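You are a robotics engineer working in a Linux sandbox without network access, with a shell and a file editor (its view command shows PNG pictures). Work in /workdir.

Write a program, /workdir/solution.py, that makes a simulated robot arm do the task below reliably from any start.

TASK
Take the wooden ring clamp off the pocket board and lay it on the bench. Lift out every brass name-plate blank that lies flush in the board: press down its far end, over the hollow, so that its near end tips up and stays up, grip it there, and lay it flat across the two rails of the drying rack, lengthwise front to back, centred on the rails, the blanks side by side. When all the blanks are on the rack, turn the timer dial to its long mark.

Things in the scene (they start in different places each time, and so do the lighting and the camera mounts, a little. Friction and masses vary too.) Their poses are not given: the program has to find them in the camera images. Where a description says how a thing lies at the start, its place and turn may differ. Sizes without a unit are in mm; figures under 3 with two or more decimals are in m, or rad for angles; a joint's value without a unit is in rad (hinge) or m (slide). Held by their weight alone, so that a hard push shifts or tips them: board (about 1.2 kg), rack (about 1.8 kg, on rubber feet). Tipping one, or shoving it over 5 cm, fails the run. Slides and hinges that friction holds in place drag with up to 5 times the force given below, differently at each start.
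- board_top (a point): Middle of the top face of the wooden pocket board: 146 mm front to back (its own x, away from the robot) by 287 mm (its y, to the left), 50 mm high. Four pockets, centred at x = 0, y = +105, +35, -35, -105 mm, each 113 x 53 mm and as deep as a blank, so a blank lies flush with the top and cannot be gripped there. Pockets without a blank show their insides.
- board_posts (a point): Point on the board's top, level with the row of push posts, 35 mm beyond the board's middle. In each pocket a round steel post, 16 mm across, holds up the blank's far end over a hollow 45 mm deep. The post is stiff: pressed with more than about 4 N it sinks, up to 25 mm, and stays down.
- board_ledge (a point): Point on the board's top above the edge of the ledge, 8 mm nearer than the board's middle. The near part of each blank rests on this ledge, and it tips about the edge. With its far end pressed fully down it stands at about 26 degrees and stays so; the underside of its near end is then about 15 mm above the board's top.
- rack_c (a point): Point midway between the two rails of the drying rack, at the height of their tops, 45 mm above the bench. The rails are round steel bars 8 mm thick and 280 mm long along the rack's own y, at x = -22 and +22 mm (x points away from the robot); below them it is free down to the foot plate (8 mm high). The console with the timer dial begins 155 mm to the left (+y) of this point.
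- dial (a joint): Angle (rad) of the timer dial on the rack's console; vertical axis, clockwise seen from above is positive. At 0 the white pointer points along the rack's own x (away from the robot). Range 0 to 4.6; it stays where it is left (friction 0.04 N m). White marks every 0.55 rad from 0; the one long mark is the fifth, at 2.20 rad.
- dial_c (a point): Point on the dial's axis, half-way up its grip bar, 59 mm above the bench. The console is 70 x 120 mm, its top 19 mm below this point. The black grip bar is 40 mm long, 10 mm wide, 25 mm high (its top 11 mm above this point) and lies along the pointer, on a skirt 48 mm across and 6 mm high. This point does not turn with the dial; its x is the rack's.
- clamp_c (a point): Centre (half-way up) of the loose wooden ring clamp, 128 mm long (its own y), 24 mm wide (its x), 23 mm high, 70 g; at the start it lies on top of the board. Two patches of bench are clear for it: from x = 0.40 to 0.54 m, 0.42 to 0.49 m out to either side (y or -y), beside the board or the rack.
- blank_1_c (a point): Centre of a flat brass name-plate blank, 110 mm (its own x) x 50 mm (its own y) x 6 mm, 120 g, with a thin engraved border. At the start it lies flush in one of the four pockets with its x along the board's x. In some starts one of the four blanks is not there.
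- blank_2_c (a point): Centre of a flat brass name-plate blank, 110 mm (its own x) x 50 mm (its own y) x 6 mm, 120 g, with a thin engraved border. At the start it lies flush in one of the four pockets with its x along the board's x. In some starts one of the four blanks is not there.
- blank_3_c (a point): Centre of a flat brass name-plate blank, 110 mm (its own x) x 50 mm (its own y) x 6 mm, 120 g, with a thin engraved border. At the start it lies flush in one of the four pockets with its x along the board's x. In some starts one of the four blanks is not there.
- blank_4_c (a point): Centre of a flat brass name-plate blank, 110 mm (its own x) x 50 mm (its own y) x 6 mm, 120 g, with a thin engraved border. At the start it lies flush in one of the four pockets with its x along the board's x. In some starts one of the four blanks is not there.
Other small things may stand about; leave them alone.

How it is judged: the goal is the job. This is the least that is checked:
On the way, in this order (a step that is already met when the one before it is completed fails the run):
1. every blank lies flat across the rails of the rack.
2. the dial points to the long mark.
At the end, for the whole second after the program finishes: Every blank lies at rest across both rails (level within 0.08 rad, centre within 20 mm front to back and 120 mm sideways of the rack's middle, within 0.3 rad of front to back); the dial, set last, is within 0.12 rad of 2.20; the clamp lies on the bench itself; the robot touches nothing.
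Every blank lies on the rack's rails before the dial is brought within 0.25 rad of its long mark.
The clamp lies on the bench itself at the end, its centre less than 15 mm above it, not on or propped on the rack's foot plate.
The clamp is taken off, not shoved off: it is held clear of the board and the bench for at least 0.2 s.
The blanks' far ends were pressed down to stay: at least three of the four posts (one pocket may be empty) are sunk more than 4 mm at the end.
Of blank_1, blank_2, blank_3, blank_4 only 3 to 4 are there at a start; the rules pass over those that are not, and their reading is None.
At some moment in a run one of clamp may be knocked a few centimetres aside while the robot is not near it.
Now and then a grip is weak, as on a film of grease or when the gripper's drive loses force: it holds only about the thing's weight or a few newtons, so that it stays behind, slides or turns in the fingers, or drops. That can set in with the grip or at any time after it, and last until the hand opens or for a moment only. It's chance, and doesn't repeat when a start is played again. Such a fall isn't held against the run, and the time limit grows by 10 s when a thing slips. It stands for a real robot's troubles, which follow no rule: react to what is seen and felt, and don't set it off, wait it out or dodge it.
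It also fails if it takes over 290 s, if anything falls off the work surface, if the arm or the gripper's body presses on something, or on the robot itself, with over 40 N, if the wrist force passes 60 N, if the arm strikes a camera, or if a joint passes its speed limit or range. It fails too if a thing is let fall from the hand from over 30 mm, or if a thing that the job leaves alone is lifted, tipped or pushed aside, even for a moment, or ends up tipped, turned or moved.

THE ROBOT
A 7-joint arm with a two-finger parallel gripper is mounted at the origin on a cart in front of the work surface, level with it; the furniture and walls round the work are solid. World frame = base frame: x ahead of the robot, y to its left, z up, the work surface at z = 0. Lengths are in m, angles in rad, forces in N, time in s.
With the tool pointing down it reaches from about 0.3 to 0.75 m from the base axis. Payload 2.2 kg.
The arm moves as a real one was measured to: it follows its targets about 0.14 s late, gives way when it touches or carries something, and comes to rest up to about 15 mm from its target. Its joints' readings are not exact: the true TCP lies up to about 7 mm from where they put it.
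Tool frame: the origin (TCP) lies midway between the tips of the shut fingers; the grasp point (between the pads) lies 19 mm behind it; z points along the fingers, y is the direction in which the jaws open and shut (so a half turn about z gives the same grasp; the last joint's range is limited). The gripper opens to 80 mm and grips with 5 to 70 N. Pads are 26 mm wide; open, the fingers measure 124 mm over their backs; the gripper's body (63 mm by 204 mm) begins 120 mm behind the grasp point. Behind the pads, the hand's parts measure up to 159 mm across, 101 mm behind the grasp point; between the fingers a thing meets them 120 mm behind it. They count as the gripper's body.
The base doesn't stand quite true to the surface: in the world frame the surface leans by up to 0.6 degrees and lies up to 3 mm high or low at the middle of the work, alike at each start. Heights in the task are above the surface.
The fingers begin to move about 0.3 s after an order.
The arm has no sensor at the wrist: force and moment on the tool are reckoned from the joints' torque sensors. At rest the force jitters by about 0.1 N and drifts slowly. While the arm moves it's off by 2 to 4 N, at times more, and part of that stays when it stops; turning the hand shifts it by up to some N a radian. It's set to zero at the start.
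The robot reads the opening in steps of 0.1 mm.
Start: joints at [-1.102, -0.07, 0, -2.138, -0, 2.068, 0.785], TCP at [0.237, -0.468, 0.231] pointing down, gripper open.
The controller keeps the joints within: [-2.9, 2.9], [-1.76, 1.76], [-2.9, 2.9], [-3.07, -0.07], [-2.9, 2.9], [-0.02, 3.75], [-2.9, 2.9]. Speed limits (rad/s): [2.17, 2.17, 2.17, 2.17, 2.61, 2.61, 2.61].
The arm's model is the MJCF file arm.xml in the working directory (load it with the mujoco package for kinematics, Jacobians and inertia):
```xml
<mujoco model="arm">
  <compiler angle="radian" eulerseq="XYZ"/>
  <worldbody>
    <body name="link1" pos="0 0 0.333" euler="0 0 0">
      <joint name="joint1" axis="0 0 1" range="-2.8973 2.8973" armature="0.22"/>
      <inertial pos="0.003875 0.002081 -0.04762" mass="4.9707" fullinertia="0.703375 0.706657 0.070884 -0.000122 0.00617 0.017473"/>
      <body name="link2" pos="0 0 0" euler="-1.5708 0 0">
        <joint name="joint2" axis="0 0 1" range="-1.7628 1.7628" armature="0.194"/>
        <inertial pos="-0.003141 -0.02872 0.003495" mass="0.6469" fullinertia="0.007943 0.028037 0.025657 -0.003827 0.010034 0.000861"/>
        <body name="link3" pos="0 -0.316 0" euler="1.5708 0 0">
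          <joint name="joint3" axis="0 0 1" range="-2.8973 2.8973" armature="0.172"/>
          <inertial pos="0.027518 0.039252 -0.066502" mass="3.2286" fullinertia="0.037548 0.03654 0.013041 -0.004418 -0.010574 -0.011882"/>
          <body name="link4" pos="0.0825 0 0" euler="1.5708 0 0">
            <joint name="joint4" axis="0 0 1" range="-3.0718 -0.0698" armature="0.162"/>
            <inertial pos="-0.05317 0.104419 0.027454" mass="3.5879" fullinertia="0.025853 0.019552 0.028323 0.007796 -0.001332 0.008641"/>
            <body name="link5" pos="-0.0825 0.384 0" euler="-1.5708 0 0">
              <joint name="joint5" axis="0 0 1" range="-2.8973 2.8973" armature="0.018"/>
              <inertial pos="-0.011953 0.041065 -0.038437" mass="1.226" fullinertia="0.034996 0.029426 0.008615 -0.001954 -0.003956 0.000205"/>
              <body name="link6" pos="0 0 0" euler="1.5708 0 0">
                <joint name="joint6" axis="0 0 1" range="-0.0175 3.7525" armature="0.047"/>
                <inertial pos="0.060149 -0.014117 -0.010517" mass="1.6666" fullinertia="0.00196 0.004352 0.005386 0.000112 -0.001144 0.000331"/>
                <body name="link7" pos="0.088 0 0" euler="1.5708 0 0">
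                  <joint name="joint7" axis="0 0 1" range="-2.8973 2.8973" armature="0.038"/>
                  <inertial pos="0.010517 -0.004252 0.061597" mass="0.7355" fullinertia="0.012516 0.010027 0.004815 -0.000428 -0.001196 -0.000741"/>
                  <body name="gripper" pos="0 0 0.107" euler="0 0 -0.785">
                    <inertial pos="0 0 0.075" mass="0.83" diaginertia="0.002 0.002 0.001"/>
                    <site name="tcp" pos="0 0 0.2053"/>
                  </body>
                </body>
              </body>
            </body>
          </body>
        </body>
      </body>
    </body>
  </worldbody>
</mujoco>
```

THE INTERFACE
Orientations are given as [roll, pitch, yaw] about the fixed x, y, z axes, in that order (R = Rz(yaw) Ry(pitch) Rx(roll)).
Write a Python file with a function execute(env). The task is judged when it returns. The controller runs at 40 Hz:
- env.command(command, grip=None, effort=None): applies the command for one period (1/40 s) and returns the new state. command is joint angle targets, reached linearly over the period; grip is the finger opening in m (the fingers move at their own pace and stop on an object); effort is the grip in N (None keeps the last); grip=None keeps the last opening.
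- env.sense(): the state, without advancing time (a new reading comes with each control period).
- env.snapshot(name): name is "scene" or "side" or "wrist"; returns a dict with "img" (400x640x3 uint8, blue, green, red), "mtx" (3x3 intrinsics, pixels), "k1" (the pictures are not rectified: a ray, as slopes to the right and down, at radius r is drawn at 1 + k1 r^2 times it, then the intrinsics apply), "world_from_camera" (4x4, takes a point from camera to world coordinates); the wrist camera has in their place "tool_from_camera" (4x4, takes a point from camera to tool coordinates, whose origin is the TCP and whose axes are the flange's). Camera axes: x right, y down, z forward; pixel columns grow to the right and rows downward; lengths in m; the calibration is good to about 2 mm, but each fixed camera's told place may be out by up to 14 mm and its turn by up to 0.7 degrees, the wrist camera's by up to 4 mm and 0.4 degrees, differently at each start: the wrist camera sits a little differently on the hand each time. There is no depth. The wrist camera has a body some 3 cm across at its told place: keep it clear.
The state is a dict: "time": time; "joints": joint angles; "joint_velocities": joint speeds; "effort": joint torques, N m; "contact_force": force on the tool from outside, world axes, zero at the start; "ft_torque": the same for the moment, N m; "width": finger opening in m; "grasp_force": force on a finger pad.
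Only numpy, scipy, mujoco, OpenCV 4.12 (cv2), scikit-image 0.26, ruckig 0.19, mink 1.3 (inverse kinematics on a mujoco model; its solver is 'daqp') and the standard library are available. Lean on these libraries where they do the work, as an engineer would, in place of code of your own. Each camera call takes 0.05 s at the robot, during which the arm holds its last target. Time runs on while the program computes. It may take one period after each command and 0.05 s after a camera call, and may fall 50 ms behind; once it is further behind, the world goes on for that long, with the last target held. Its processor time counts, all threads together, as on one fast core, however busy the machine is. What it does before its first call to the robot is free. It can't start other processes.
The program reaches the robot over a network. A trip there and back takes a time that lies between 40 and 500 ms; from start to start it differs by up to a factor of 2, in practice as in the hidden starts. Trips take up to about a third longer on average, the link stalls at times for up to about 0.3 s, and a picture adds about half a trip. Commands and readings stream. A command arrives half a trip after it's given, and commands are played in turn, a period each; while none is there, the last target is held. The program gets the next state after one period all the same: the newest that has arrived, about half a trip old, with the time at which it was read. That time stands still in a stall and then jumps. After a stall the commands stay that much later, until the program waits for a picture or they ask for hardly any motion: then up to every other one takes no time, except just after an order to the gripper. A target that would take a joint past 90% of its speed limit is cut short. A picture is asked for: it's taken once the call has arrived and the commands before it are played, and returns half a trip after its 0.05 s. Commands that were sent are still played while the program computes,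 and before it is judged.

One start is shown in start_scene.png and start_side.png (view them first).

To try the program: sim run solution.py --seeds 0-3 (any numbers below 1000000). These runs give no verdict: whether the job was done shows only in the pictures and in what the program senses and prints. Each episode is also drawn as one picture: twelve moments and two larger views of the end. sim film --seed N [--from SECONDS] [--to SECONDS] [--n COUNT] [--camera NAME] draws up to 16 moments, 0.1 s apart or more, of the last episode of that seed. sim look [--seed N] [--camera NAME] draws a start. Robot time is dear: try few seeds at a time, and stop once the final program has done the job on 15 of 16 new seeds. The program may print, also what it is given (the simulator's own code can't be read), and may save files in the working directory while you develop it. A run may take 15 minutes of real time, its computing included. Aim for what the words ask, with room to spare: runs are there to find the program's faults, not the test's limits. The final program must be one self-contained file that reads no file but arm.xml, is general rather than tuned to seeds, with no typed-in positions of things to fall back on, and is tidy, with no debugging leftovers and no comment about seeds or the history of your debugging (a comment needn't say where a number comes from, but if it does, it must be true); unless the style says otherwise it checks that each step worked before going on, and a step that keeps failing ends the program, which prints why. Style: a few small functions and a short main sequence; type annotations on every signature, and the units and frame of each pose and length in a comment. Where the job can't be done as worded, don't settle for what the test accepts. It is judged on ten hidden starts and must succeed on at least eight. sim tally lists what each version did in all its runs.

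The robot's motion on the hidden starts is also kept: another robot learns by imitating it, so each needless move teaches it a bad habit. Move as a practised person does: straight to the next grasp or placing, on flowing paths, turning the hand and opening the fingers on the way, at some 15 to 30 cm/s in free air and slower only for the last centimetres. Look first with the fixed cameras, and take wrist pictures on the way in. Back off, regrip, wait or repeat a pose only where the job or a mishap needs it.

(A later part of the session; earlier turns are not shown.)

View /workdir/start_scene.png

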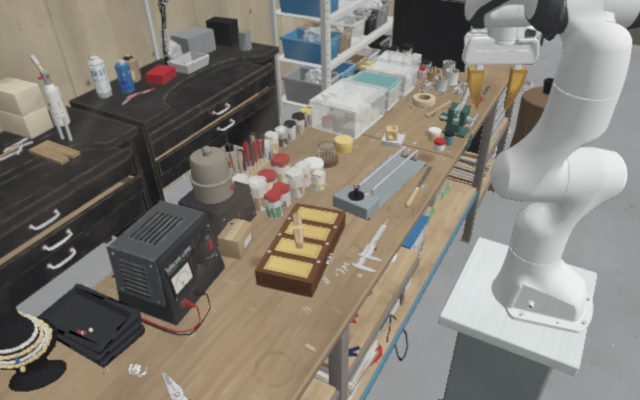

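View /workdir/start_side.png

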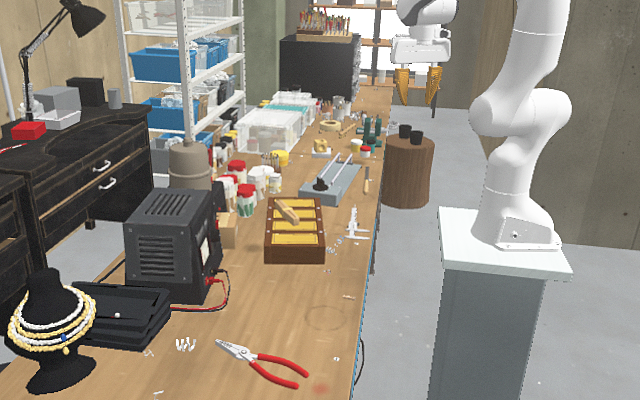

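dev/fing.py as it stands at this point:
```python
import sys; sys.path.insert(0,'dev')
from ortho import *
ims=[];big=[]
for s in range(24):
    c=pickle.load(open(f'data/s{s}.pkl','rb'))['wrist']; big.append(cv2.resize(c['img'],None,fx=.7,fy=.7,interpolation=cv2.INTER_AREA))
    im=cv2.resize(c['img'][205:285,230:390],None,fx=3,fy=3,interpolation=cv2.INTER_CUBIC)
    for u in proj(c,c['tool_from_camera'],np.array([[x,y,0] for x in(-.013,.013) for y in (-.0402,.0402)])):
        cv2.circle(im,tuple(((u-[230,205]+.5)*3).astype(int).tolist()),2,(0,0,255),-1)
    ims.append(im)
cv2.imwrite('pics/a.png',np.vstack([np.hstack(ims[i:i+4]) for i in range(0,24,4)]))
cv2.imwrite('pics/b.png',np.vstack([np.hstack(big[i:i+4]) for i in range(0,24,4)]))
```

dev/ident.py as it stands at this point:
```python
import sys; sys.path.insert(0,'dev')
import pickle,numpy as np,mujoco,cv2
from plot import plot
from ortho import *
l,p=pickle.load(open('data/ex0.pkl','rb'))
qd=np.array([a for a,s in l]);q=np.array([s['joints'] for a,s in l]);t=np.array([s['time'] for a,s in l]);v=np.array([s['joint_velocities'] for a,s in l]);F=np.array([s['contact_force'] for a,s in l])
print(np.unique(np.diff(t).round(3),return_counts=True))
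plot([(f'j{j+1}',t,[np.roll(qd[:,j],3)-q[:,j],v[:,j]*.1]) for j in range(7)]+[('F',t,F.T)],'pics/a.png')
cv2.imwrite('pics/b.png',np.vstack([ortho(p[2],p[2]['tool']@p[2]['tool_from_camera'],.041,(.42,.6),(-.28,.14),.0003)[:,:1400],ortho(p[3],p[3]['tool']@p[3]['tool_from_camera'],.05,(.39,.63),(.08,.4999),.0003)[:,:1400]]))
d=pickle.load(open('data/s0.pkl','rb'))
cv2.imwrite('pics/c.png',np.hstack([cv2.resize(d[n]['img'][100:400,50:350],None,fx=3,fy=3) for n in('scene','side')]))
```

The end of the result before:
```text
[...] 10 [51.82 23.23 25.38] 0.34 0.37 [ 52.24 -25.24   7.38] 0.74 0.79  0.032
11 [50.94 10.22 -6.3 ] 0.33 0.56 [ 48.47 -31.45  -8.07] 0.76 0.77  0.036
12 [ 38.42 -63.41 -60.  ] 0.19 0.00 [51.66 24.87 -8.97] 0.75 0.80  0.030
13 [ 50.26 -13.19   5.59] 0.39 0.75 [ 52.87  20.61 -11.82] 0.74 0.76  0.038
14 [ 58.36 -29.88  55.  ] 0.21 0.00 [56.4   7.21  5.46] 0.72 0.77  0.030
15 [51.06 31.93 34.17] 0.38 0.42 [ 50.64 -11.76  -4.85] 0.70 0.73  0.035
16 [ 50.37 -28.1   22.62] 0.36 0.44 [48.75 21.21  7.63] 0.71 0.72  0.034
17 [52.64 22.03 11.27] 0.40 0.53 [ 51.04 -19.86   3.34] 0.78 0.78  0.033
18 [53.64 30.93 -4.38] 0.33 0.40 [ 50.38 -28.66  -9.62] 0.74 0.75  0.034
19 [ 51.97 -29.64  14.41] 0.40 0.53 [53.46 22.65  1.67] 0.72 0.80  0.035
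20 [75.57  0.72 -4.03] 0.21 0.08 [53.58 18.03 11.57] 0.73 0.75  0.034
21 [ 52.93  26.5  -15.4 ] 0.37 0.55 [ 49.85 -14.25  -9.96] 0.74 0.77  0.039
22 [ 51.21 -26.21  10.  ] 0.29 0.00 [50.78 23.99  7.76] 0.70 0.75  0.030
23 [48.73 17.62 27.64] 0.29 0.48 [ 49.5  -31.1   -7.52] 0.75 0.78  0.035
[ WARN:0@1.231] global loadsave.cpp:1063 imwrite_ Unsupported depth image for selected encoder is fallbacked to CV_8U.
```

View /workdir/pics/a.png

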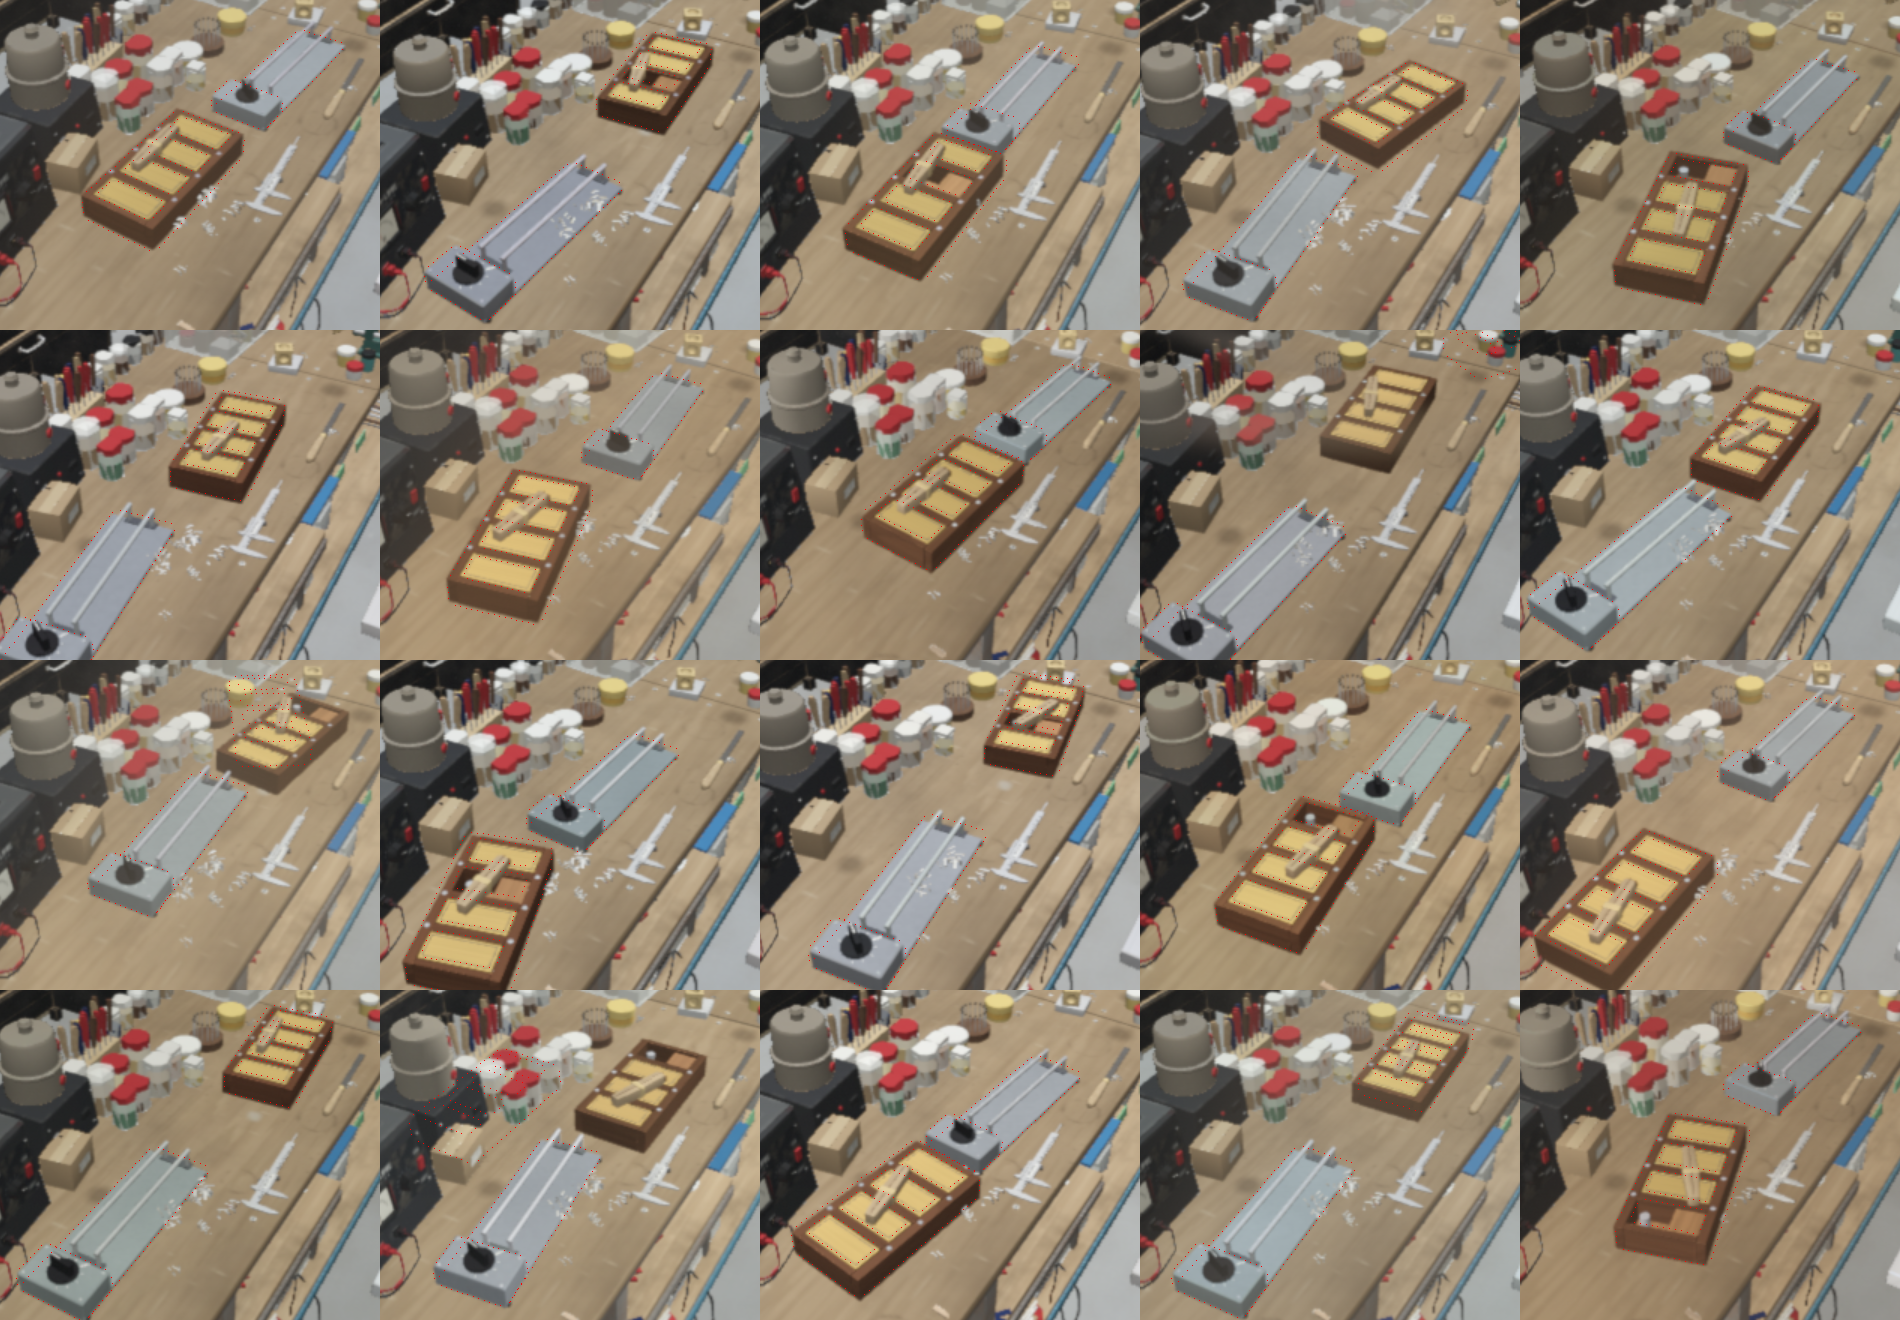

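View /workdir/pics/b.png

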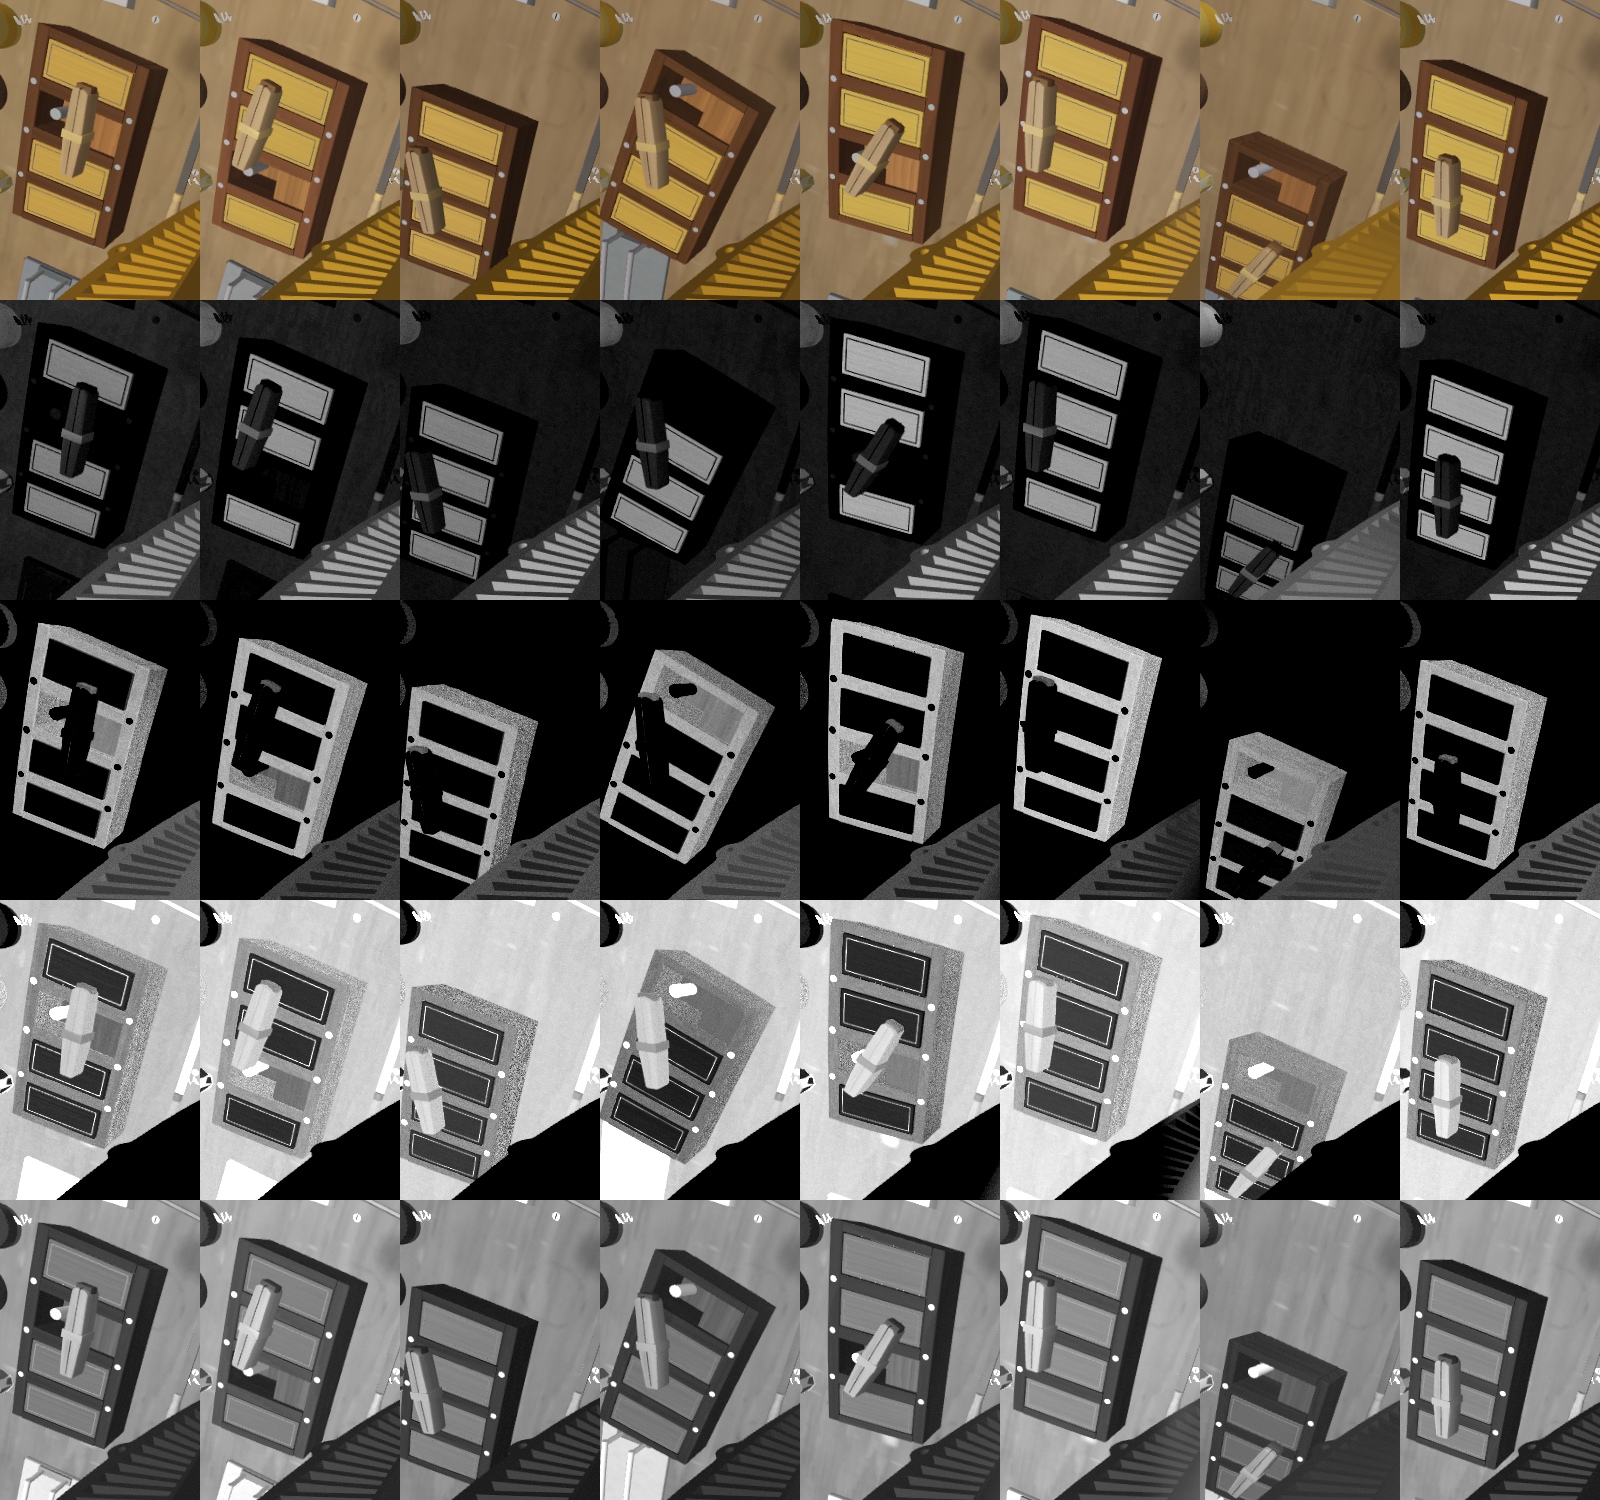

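```bash
cd /workdir; cat > solution.py <<'E'
"""Take the clamp off the board, move the blanks to the rack, set the timer.

Units are m, rad, N and s. A Pose is a 4x4 transform, in the world (base) frame unless
its comment names another. The hand frame is the tool frame turned half a turn about x:
origin at the TCP, z up along the fingers, y along the jaws, x towards the wrist camera.
"""
from collections import deque
from collections.abc import Callable, Sequence
from dataclasses import dataclass
from typing import Any

import cv2
import mink
import mujoco
import numpy as np
import ruckig
from scipy.interpolate import BSpline
from scipy.optimize import least_squares
from scipy.spatial.transform import Rotation

Array = np.ndarray
Pose = np.ndarray
Tint = Callable[[Array], Array]  # BGR colours -> about 1 on a material, 0 around it
inv = np.linalg.inv


class StepFailed(Exception):
    """A step went wrong and could not be put right."""


# ---------------------------------------------------------------- geometry

def frame(x: float = 0, y: float = 0, z: float = 0,
          roll: float = 0, pitch: float = 0, yaw: float = 0) -> Pose:
    pose = np.eye(4)
    pose[:3, :3] = Rotation.from_euler("xyz", [roll, pitch, yaw]).as_matrix()
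    pose[:3, 3] = x, y, z
    return pose


def coords(pose: Pose, near: float = 0) -> Array:
    """[x, y, z, roll, pitch, yaw] of a pose, its yaw within half a turn of `near`."""
    roll, pitch, yaw = Rotation.from_matrix(pose[:3, :3]).as_euler("xyz")
    return np.array([*pose[:3, 3], roll, pitch, near + (yaw - near + np.pi) % (2 * np.pi) - np.pi])


def apply(pose: Pose, points: Array) -> Array:
    return points @ pose[:3, :3].T + pose[:3, 3]


def above(pose: Pose, height: float) -> Pose:
    return frame(z=height) @ pose


def box(size: Sequence[float], centre: Sequence[float] = (0, 0, 0)) -> Array:
    return (np.array(list(np.ndindex(2, 2, 2))) - 0.5) * size + centre


# Shapes are lists of convex solids, given by their corners (m) in the thing's own frame.
POCKETS = np.array([-0.105, -0.035, 0.035, 0.105])  # m, board y
BOARD = [box((0.146, 0.287, 0.05), (0, 0, -0.025))]  # about board_top
HOLES = [box((0.11, 0.05, 0), (0, y, 0)) for y in POCKETS]
RACK = [box((0.12, 0.375, 0.005), (0, 0.0375, -0.0395)),  # about rack_c: foot plate, console
        box((0.12, 0.07, 0.037), (0, 0.19, -0.0235))]
BLANK = [box((0.11, 0.05, 0.006))]  # about its centre
CLAMP = [np.vstack([box((0.024, 0.012, 0.023)), box((0.018, 0.128, 0.02))])]  # about clamp_c
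POINTER = [box((0.018, 0.003, 0), (0.01, 0, 0.011))]  # about dial_c, turning with the dial
FINGER = np.vstack([box((0.026, thick, 0), (0, thick / 2 - 0.00055, z))  # left one, shut, hand frame
                    for thick, z in ((0.0005, 0.004), (0.0196, 0.04), (0.0323, 0.075), (0.0391, 0.123))])

FLIP = frame(roll=np.pi)  # tool frame <-> hand frame
DIAL = frame(0, 0.19, 0.014)  # dial_c, rack frame
TIPPED = frame(-0.008, 0, -0.006, pitch=0.455) @ frame(0.008, 0, 0.003)  # pressed blank, pocket frame
END_GRIP = frame(-0.042, 0, -0.008, pitch=-0.235)  # hand at a blank's near end, blank frame
LONG_MARK = 2.2  # rad, clockwise from the rack's x
TRIES = 4


# ---------------------------------------------------------------- vision

def ramp(value: Array, zero: float, one: float) -> Array:
    return np.clip((value - zero) / (one - zero), 0, 1)


def ratio(bgr: Array, channel: int) -> Array:
    return (bgr[..., channel] + 3) / (bgr[..., 1] + 3)


def brass(bgr: Array) -> Array:
    return ramp(bgr @ np.float32([-1, 2, -1]), 5, 45)


def walnut(bgr: Array) -> Array:
    return (ramp(ratio(bgr, 2), 1.25, 1.55) + ramp(bgr[..., 1], 120, 65)) / 2 * ramp(ratio(bgr, 2), 1.05, 1.15)


def grey_paint(bgr: Array) -> Array:
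    return ramp(ratio(bgr, 0) - ratio(bgr, 2), -0.42, 0) * ramp(bgr[..., 1], 35, 60)


def pale_wood(bgr: Array) -> Array:
    return ramp(abs(ratio(bgr, 0) - 0.73), 0.17, 0.09) * ramp(bgr[..., 1], 105, 145)


def white(bgr: Array) -> Array:
    return ramp(bgr[..., 1], 40, 210)


def orange(bgr: Array) -> Array:
    return 2 * (bgr[..., 1] - bgr[..., 0]) / (bgr[..., 1] + 10)


@dataclass
class View:
    """A picture (float BGR, NaN where hidden), its lens and the camera's pose."""
    img: Array
    mtx: Array
    k1: float
    camera: Pose

    def project(self, pose: Pose, points: Array) -> Array:
        """Pixels of points given in the frame `pose`."""
        rays = apply(inv(self.camera) @ pose, points)
        slopes = np.clip(rays[..., :2] / rays[..., 2:].clip(0.01), -1.8, 1.8)
        bent = slopes * (1 + self.k1 * (slopes ** 2).sum(-1, keepdims=True))
        return bent * self.mtx.diagonal()[:2] + self.mtx[:2, 2]

    def sample(self, pixels: Array) -> Array:
        return cv2.remap(self.img, np.float32(pixels), None, cv2.INTER_LINEAR, borderValue=(np.nan,) * 3)


def search(view: View, tint: Tint, shape: list[Array], plane: Pose, extent: Sequence[float],
           yaws: Array, cell: float, holes: Sequence[Array] = ()) -> tuple[Pose, float]:
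    """Pose and contrast of the best match of a shape's plan in the xy plane of `plane`.

    The area searched is +-extent (m, x and y of `plane`), in squares of `cell` m.
    """
    half = np.ceil(abs(np.vstack(shape))[:, :2].max(0) / cell).astype(int) + 4
    plan = np.zeros(2 * half + 1, np.float32)
    for solids, value in ((shape, 1), (holes, 0.1)):
        for solid in solids:
            cv2.fillConvexPoly(plan, cv2.convexHull(np.int32(solid[:, 1::-1] / cell) + np.int32(half[::-1])), value)
    rows, cols = (int(length / cell) for length in extent)
    grid = np.moveaxis(np.mgrid[-rows:rows + 1, -cols:cols + 1, 0:1][..., 0], 0, -1) * cell
    flat = np.nan_to_num(tint(view.sample(view.project(plane, grid))))
    matches = []
    for yaw in yaws:
        turned = cv2.warpAffine(flat, cv2.getRotationMatrix2D((cols, rows), -np.degrees(yaw), 1), flat.shape[::-1])
        _, score, _, (col, row) = cv2.minMaxLoc(cv2.matchTemplate(turned, plan, cv2.TM_CCOEFF))
        matches.append((score / (plan.var() * plan.size), yaw, row + half[0], col + half[1]))
    contrast, yaw, row, col = max(matches)
    return plane @ frame(yaw=yaw) @ frame(*grid[row, col]), contrast


def outline(view: View, shape: list[Array], pose: Pose) -> tuple[Array, Array]:
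    """Points (shape's frame) along a shape's silhouette, and its outward normals in the picture."""
    points, normals = [], []
    for solid in shape:
        pixels = view.project(pose, solid)
        hull = cv2.convexHull(np.float32(pixels), returnPoints=False).ravel()
        for a, b in zip(hull, np.roll(hull, -1)):
            du, dv = pixels[b] - pixels[a]
            length = np.hypot(du, dv)
            points.append(np.linspace(solid[a], solid[b], int(length / 3) + 2)[1:-1])
            normals.append(np.tile([dv / length, -du / length], (len(points[-1]), 1)))
    return np.vstack(points), np.vstack(normals)


def fit(view: View, tint: Tint, shape: list[Array], guess: Pose, slack: Sequence[float],
        reaches: Sequence[int] = (12, 6, 3)) -> tuple[Pose, float]:
    """Pull a shape's silhouette onto the picture's edges, sought within `reaches` pixels in turn.

    `slack` is the likely error of `guess` in its own [x, y, z, roll, pitch, yaw].
    Returns the pose and the share of the visible silhouette that lies on an edge.
    """
    shift, pose = np.zeros(6), guess
    for reach in reaches:
        points, normals = outline(view, shape, pose)
        steps = np.arange(-reach - 1, reach + 1.1, 0.5)
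        probes = view.project(pose, points)[:, None] + steps[:, None] * normals[:, None]
        profiles = tint(view.sample(probes))
        drops = np.nan_to_num(profiles[:, :-4] - profiles[:, 4:]) * (1 - 0.3 * (steps[2:-2] / reach) ** 2)
        drops *= 1 - np.nan_to_num(profiles[:, -1:]).clip(0, 1) / 4
        edges = probes[np.arange(len(points)), drops.argmax(1) + 2]
        found = drops.max(1) > 0.2

        def misses(trial: Array) -> Array:
            return ((view.project(guess @ frame(*trial * slack), points) - edges) * normals).sum(1)[found]

        shift = least_squares(lambda trial: np.r_[np.arctan(misses(trial) * 3 / reach), trial],
                              shift, method="lm", ftol=1e-3).x
        pose = guess @ frame(*shift * slack)
    return pose, np.sum(abs(misses(shift)) < 1.5) / max(np.isfinite(profiles).any(1).sum(), 10)


def refine(name: str, view: View, tint: Tint, shape: list[Array], guess: Pose) -> Pose:
    """Pose of the board or the rack from a wrist picture, given a rough one."""
    x, y, z, _, _, yaw = coords(guess)
    pose, share = fit(view, tint, shape, frame(x, y, z, yaw=yaw), (0.02, 0.02, 0.003, 0.003, 0.003, 0.08),
                      (28, 14, 6, 3))
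    if share < 0.3:
        raise StepFailed(f"the wrist camera does not find the {name}")
    return pose


def fingers(width: float) -> list[Array]:
    left = FINGER + (0, width / 2, 0)
    return [left, left * (1, -1, 1)]


def develop(shot: dict[str, Any], camera: Pose) -> View:
    """A snapshot as a View, its exposure evened out on the bench's wood."""
    img = np.float32(shot["img"])
    some = img[::4, ::4]
    bench = (abs(ratio(some, 0) - 0.73) < 0.08) & (abs(ratio(some, 2) - 1.22) < 0.1)
    return View(img * np.float32(120 / np.median(some[bench][:, 1])), np.array(shot["mtx"]), shot["k1"], camera)


# ---------------------------------------------------------------- arm

class Arm:
    """Moves the hand along smooth paths, trimming away what friction and load hold it back by."""
    PERIOD = 0.025  # s
    LEAD = 0.1  # s, how far targets run ahead of the path
    METRIC = np.array([1, 1, 1, 0.2, 0.2, 0.16])  # m of path per m or rad of each coordinate

    def __init__(self, env: Any) -> None:
        model = mujoco.MjModel.from_xml_path("arm.xml")
        self.wanted, self.sensed = mink.Configuration(model), mink.Configuration(model)
        self.reach = mink.FrameTask("tcp", "site", 1, 1)
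        self.elbow = mink.PostureTask(model, [0, 0, 0.05, 0, 0, 0, 0])
        self.elbow.set_target(np.zeros(7))
        self.limits = [mink.ConfigurationLimit(model, min_distance_from_limits=0.04)]
        self.env, self.state = env, env.sense()
        self.wanted.update(self.state["joints"])
        self.trail = deque([coords(self.hand())] * 14, 14)  # the latest path points, as coords
        self.trim = np.zeros(6)  # added to the path, as coords
        self.opening, self.effort = 0.08, 40.0  # m, N
        shot = env.snapshot("wrist")
        told = FLIP @ shot["tool_from_camera"]
        view = View(np.float32(shot["img"]), np.array(shot["mtx"]), shot["k1"], told)
        seen, share = fit(view, orange, fingers(self.state["width"]), np.eye(4), [0.002] * 6)
        self.mount = inv(seen) @ told if share > 0.6 else told  # wrist camera, hand frame

    def hand(self) -> Pose:
        self.sensed.update(self.state["joints"])
        return self.sensed.get_transform_frame_to_world("tcp", "site").as_matrix() @ FLIP

    def still(self) -> bool:
        return abs(self.state["joint_velocities"]).max() < 0.025

    def step(self, point: Array) -> None:
        """One control period towards `point`, the hand's coords."""
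        target = point + self.trim + (point - self.trail[-1]) * self.LEAD / self.PERIOD
        self.trail.append(point)
        self.reach.set_target(mink.SE3.from_matrix(frame(*target) @ FLIP))
        for _ in range(2):
            change = mink.solve_ik(self.wanted, [self.reach, self.elbow], 1, "daqp", 1e-6, limits=self.limits)
            self.wanted.integrate_inplace(change, 1)
        then = self.state["time"]
        self.state = self.env.command(self.wanted.q, self.opening, self.effort)
        if self.state["time"] > then:
            # Readings are late by a varying time, so compare them with the nearest recent path point.
            recent = cv2.resize(np.array(self.trail)[:-2], (6, 120))
            errors = recent - coords(self.hand(), point[5])
            error = errors[np.linalg.norm(errors * self.METRIC, axis=1).argmin()]
            self.trim = np.clip(self.trim + 0.1 * error, -0.03 / self.METRIC, 0.03 / self.METRIC)

    def hold(self, until: Callable[[], bool], timeout: float) -> bool:
        for _ in range(round(timeout / self.PERIOD)):
            if until():
                return True
            self.step(self.trail[-1])
        return False

    def move(self, *poses: Pose, speed: float = 0.28, stop: Callable[[], bool] | None = None) -> bool:
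        """Flow to the last pose, rounding the corners at the others. False if `stop` cut it short."""
        corners = [self.trail[-1]]
        for pose in poses:
            corners.append(coords(pose, mid_yaw(pose)))
        degree = min(2, len(poses))
        knots = np.pad(np.linspace(0, 1, len(corners) - degree + 1), degree, "edge")
        path = BSpline(knots, corners, degree)
        fine = np.linspace(0, 1, 400)
        lengths = np.r_[0, np.linalg.norm(np.diff(path(fine), axis=0) * self.METRIC, axis=1).cumsum()]
        timer, now, later = ruckig.Ruckig(1, self.PERIOD), ruckig.InputParameter(1), ruckig.OutputParameter(1)
        now.target_position, now.max_velocity = [lengths[-1]], [speed]
        now.max_acceleration, now.min_acceleration, now.max_jerk = [0.7], [-0.45], [4]
        stopped, result = False, ruckig.Result.Working
        while result == ruckig.Result.Working:
            if stop and not stopped and stop():
                stopped = True
                now.control_interface, now.min_acceleration, now.max_jerk = ruckig.ControlInterface.Velocity, [-2], [30]
            result = timer.update(now, later)
            later.pass_to_input(now)
            self.step(path(np.interp(later.new_position[0], lengths, fine)))
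        return not stopped

    def grip(self, width: float, effort: float) -> bool:
        """Shut the fingers; True if they stop on something about `width` wide."""
        self.opening, self.effort = max(width - 0.012, 0), effort
        self.hold(lambda: self.state["grasp_force"] > 0.7 * effort or self.empty(), 1.2)
        return abs(self.state["width"] - width) < 0.006

    def empty(self) -> bool:
        return self.state["width"] < self.opening + 0.004

    def release(self, opening: float) -> None:
        self.opening = opening
        self.hold(lambda: self.state["width"] > opening - 0.002, 1.5)

    def look(self, name: str = "wrist") -> View:
        if name != "wrist":
            shot = self.env.snapshot(name)
            return develop(shot, np.array(shot["world_from_camera"]))
        self.hold(self.still, 0.6)
        shot = self.env.snapshot(name)
        self.state = self.env.sense()
        view = develop(shot, self.hand() @ self.mount)
        for finger in fingers(self.state["width"]):
            hide(view, finger, self.hand())
        return view


def hide(view: View, solid: Array, pose: Pose) -> None:
    hull = cv2.convexHull(np.int32(view.project(pose, solid).round()))
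    cv2.fillConvexPoly(view.img, hull, (np.nan,) * 3)
    cv2.polylines(view.img, [hull], True, (np.nan,) * 3, 4)


def mid_yaw(pose: Pose) -> float:
    """The hand's yaw that puts the last joint in the middle of its range at this place."""
    return np.arctan2(pose[1, 3], pose[0, 3]) + np.pi / 4


def twist(pose: Pose) -> float:
    """How far the last joint is from the middle of its range with the hand at this pose."""
    return abs(coords(pose, mid_yaw(pose))[5] - mid_yaw(pose))


# ---------------------------------------------------------------- the job

@dataclass
class Bench:
    """Where things were last seen."""
    board: Pose
    rack: Pose


def survey(view: View) -> Bench:
    """Find the board and the rack anywhere in the arm's reach, in a fixed camera's picture."""
    yaws, slack = np.arange(-0.6, 0.61, 0.06), (0.02, 0.02, 0, 0, 0, 0.1)
    board, _ = search(view, walnut, BOARD, frame(0.52, 0, 0.045), (0.25, 0.62), yaws, 0.004, HOLES)
    board, board_share = fit(view, walnut, BOARD, above(board, 0.005), slack, (8, 4, 3))
    rack, _ = search(view, grey_paint, RACK, frame(0.52, 0, 0.015), (0.25, 0.62), yaws, 0.004)
    rack, rack_share = fit(view, grey_paint, RACK, above(rack, 0.03), slack, (8, 4, 3))
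    if min(board_share, rack_share) < 0.3:
        raise StepFailed("the fixed camera does not find the board and the rack")
    return Bench(board, rack)


def find_clamp(view: View, board: Pose) -> tuple[Pose, float]:
    guess, _ = search(view, pale_wood, CLAMP, above(board, 0.02), (0.12, 0.2), np.arange(-1.2, 1.21, 0.08), 0.002)
    return fit(view, pale_wood, CLAMP, above(guess, -0.0085), (0.005, 0.005, 0, 0, 0, 0.08), (6, 3))


def clamp_spot(bench: Bench) -> Pose:
    """Pose for the clamp in a clear patch of bench: on the board's side if there is room."""
    ys = np.r_[apply(bench.board, BOARD[0])[:, 1], apply(bench.rack, RACK[0])[:, 1]]
    side = np.sign(bench.board[1, 3] - bench.rack[1, 3])
    if (side * ys).max() > max(0.44, (-side * ys).max()):
        side = -side
    return frame(0.47, side * np.clip((side * ys).max() + 0.06, 0.455, 0.477), bench.board[2, 3] - 0.0385)


def remove_clamp(arm: Arm, bench: Bench, clamp: Pose) -> list[float]:
    holds = [frame(z=-0.007, yaw=yaw) for yaw in (-np.pi / 2, np.pi / 2)]  # hand, clamp frame
    hold = holds[0] if twist(clamp @ holds[0]) < 2.4 else holds[1]
    arm.opening = 0.055
    arm.move(above(clamp @ hold, 0.17), above(clamp @ hold @ frame(x=-0.02), 0.1))
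    view = arm.look()
    bench.board = refine("board", view, walnut, BOARD, bench.board)
    grid = np.moveaxis(np.mgrid[-0.05:0.05:20j, -0.02:0.02:8j, 0:1][..., 0], 0, -1)
    filled = [y for y in POCKETS if np.nanmean(brass(view.sample(view.project(bench.board @ frame(y=y), grid)))) > 0.3]
    clamp, share = find_clamp(view, bench.board)
    arm.move(above(clamp @ hold, 0.06), above(clamp @ hold, 0.02), clamp @ hold)
    arm.grip(0.024, 40)
    spot = above(clamp_spot(bench), -0.007)
    arm.move(above(clamp @ hold, 0.01), above(clamp @ hold, 0.05), above(spot, 0.1), above(spot, 0.04), spot)
    arm.release(0.036)
    return filled


def press(arm: Arm, bench: Bench, y: float) -> Pose:
    start, over = arm.hand(), bench.board @ frame(0.025, y, 0.045)
    clear = 0.1 - start[2, 3]
    arm.move(above(start, 0.3 * clear), above(start, 1.2 * clear), above(over, 0.015), over,
             stop=lambda: arm.hand()[2, 3] > 0.06 and setattr(arm, "opening", 0.012))
    bench.board = refine("board", arm.look(), walnut, BOARD, bench.board)
    spot = bench.board @ frame(0.037, y, 0)
    arm.move(above(spot, 0.02), above(spot, 0.002))
    trim, force = arm.trim, arm.state["contact_force"][2]
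    arm.move(above(spot, -0.07), speed=0.04, stop=lambda: arm.state["contact_force"][2] - force > 35)
    arm.trail.extend([coords(arm.hand())] * 14)
    arm.trim = trim
    return bench.board @ frame(y=y) @ TIPPED


def transfer(arm: Arm, bench: Bench, y: float, slot: float) -> None:
    blank = press(arm, bench, y)
    grip, start = blank @ END_GRIP, arm.hand()
    arm.opening = 0.066
    arm.move(above(start, 0.02), above(start, 0.06), above(grip, 0.04), above(grip, 0.015), grip, speed=0.2)
    arm.look()
    arm.grip(0.05, 50)
    over = above(bench.rack @ frame(0, slot, 0.003) @ END_GRIP, 0.06)
    arm.move(above(grip, 0.015), above(grip, 0.085), above(over, 0.03), over)
    view = arm.look()
    bench.rack = refine("rack", view, grey_paint, RACK, bench.rack)
    blank, _ = fit(view, brass, BLANK, arm.hand() @ inv(END_GRIP), (0.004, 0.001, 0.003, 0.01, 0.05, 0.01))
    place = bench.rack @ frame(0, slot, 0.003) @ inv(blank) @ arm.hand()
    arm.move(above(place, 0.03), place)
    arm.release(0.06)
    fit(arm.look(), brass, BLANK, bench.rack @ frame(0, slot, 0.003), (0.004, 0.003, 0.003, 0.01, 0.05, 0.03))


def read_dial(view: View, rack: Pose) -> float:
    angles = np.arange(-0.3, 4.8, 0.01)
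    strip = np.moveaxis(np.mgrid[0.004:0.018:12j, -0.0036:0.0036:7j, 0.011:0.011:1j][..., 0], 0, -1).reshape(-1, 3)
    turns = Rotation.from_euler("z", -angles[:, None]).as_matrix()
    shades = np.nan_to_num(white(view.sample(view.project(rack @ DIAL, strip @ turns.transpose(0, 2, 1)))))
    scores = shades.reshape(-1, 12, 7).mean(1) @ [-1, -0.5, 1, 1, 1, -0.5, -1]
    return angles[scores.argmax()]


def set_dial(arm: Arm, bench: Bench) -> None:
    def hand_at(angle: float) -> Pose:
        return bench.rack @ DIAL @ frame(z=-0.008, yaw=np.pi - angle)
    start = arm.hand()
    arm.move(above(start, 0.02), above(start, 0.08), above(hand_at(0.3), 0.06))
    view = arm.look()
    bench.rack = refine("rack", view, grey_paint, RACK, bench.rack)
    angle = read_dial(view, bench.rack)
    arm.opening = 0.03
    arm.move(above(hand_at(angle), 0.04), above(hand_at(angle), 0.01), hand_at(angle))
    arm.grip(0.01, 30)
    arm.move(hand_at(LONG_MARK), speed=0.22)
    arm.release(0.03)
    arm.opening = 0.06
    arm.move(above(hand_at(LONG_MARK), 0.06))
    view = arm.look()
    bench.rack = refine("rack", view, grey_paint, RACK, bench.rack)
    print(angle, read_dial(view, bench.rack))


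def execute(env: Any) -> None:
    cv2.setNumThreads(1)
    arm = Arm(env)
    try:
        view = arm.look("scene")
        bench = survey(view)
        filled = remove_clamp(arm, bench, find_clamp(view, bench.board)[0])
        slots = 0.068 * (np.arange(len(filled)) - (len(filled) - 1) / 2)
        for y, slot in sorted(zip(filled, slots), reverse=bool(bench.rack[1, 3] > bench.board[1, 3])):
            transfer(arm, bench, y, slot)
        set_dial(arm, bench)
    except StepFailed as why:
        print(f"Stopped: {why}")
E
sed -i '/drops \*= 1 - np.nan/d' solution.py
cat > dev/t1.py <<'E'
import sys; sys.path[:0]=['.','dev']
from solution import *
import pickle,time
cv2.setNumThreads(1)
np.set_printoptions(precision=1,suppress=True,linewidth=170)
def draw(im,view,shape,pose,col=(0,0,255),k=1):
    for u in view.project(pose,outline(view,shape,pose)[0]): cv2.circle(im,tuple(((u+.5)*k).astype(int).tolist()),0 if k<2 else 1,col,-1)
if __name__=='__main__':
  ims=[]
  for s in range(24):
    d=pickle.load(open(f'data/s{s}.pkl','rb'));t=time.time();v=develop(d['scene'],d['scene']['world_from_camera'])
    b=survey(v);c,q=find_clamp(v,b.board)
    print(s,coords(b.board)[[0,1,5]]*100,coords(b.rack)[[0,1,5]]*100,coords(inv(b.board)@c)[[0,1,5]]*100,'%.2f %.2f t %.2f'%(fit(v,walnut,BOARD,b.board,[0]*6,(3,))[1],q,time.time()-t),clamp_spot(b)[1,3].round(3),abs(apply(b.board,BOARD[0])[:,1]).max().round(3))
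    im=cv2.resize(d['scene']['img'],None,fx=2,fy=2);draw(im,v,BOARD,b.board,k=2);draw(im,v,CLAMP,c,(255,0,0),k=2);u=(v.project(b.board,np.zeros(3))*2).astype(int);ims.append(im[u[1]-130:u[1]+140,u[0]-150:u[0]+150])
  cv2.imwrite('pics/a.png',np.vstack([np.hstack(ims[i:i+6]) for i in range(0,24,6)]))
  d=pickle.load(open('data/s0.pkl','rb'));b=survey(develop(d['scene'],d['scene']['world_from_camera']))
  w=d['wrist'];told=FLIP@w['tool_from_camera'];seen,q=fit(View(np.float32(w['img']),w['mtx'],w['k1'],told),orange,fingers(.0805),np.eye(4),[.002]*6);mount=inv(seen)@told
  l,p=pickle.load(open('data/ex0.pkl','rb'))
  for i,c in enumerate(p):
    v=develop(c,c['tool']@FLIP@mount)
    for f in fingers(c['s']['width']): hide(v,f,c['tool']@FLIP)
    if i<3: r=refine('',v,grey_paint,RACK,b.rack);print('rack',coords(r)*1e3,fit(v,grey_paint,RACK,r,[0]*6,(3,))[1],read_dial(v,r))
    else: r=refine('',v,walnut,BOARD,b.board);k,q=find_clamp(v,r);print('board',coords(r)*1e3,fit(v,walnut,BOARD,r,[0]*6,(3,))[1],coords(inv(r)@k)*1e3,q)
E
python dev/t1.py
```

View /workdir/pics/a.png

```text
0 [ 50.   28.1 -17.5] [ 51.8 -15.    4.3] [ 3.   2.4 16.7] 0.85 0.47 t 0.06 0.477 0.435
1 [ 52.  -28.1   7.4] [52.9 12.2 -2.4] [-1.  -3.1 11.9] 0.77 0.44 t 0.06 -0.477 0.43
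2 [54.1 28.9  0.9] [ 45.  -28.6 -11.2] [  1.7  -3.8 -10.5] 0.50 0.42 t 0.06 0.477 0.434
3 [ 51.9 -21.5   5.3] [52.9  4.3 -7.5] [  2.6 -11.  -11.1] 0.51 0.50 t 0.06 -0.455 0.362
4 [54.3 12.7 -5.2] [ 50.1 -32.3  -7.2] [ 3.1 -0.9  4.4] 0.89 0.43 t 0.06 0.455 0.274
5 [ 53.7 -20.3   8.5] [53.1 19.2 -9.7] [-10.9  10.6   1.1] 0.38 0.36 t 0.06 -0.455 0.352
6 [54.2 17.8 -1.4] [ 54.8 -24.5  -3.3] [ 2.5 -4.4  8.1] 0.96 0.46 t 0.06 0.455 0.322
7 [ 49.8 -15.8 -18.9] [52.8 17.8  6.8] [2.6 2.3 0.9] 0.94 0.42 t 0.06 -0.455 0.313
8 [51.  19.6 29. ] [ 51.7 -27.2  -2.6] [-10.4  -7.   -6.4] 0.94 0.43 t 0.06 0.455 0.354
9 [ 51.3 -12.9  13.5] [54.3 27.1 10.1] [ 7.4 -1.1 -3. ] 0.72 0.44 t 0.06 -0.455 0.281
10 [52.3 23.  26.1] [ 52.2 -25.3   7.5] [  -1.6    5.5 -124.7] 0.93 0.38 t 0.06 0.455 0.387
11 [50.5 10.5 -6.2] [ 48.5 -31.4  -8.1] [ 2.5  3.  -1.8] 0.97 0.45 t 0.06 0.455 0.253
12 [ 52.9 -21.2   7.6] [51.7 24.9 -8.9] [ -1.7  -7.9 130.9] 0.97 0.58 t 0.06 -0.455 0.361
13 [ 50.1 -13.    2.2] [ 52.9  20.6 -11.9] [  2.6   9.1 -12.7] 0.96 0.46 t 0.06 -0.455 0.275
14 [ 51.4 -24.  -10. ] [56.4  7.1  5.4] [ -2.2   6.6 126.6] 0.90 0.42 t 0.06 -0.455 0.391
15 [50.9 32.2 31.8] [ 50.6 -11.7  -4.7] [  2.    1.9 -28.4] 0.62 0.32 t 0.06 -0.455 0.481
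16 [ 50.2 -27.8  21.6] [48.8 21.2  7.7] [-5.1 -1.5 -8.6] 0.49 0.56 t 0.06 -0.477 0.434
17 [52.5 22.2  9.4] [ 51.  -19.8   3.4] [ -0.4  -1.  -22. ] 0.97 0.47 t 0.06 0.455 0.372
18 [54.2 30.  -3.6] [ 50.4 -28.7  -9.5] [ -2.6  -2.  135.8] 0.67 0.47 t 0.06 -0.477 0.446
19 [ 51.7 -29.1  11.9] [53.4 22.6  1.6] [ 3.1 -2.6 -4.6] 0.92 0.50 t 0.06 -0.477 0.442
20 [ 50.3 -16.2  -0.1] [53.6 18.  11.4] [  -1.2   -1.1 -127.4] 0.96 0.37 t 0.06 -0.455 0.305
21 [ 52.5  26.8 -15.6] [ 49.8 -14.2 -10.1] [ 2.5 -5.4  0.5] 0.95 0.44 t 0.06 0.477 0.421
Traceback (most recent call last):
  File "/workdir/dev/t1.py", line 12, in <module>
    b=survey(v);c,q=find_clamp(v,b.board)
  File "/workdir/solution.py", line 357, in survey
    raise StepFailed("the fixed camera does not find the board and the rack")
solution.StepFailed: the fixed camera does not find the board and the rack
```

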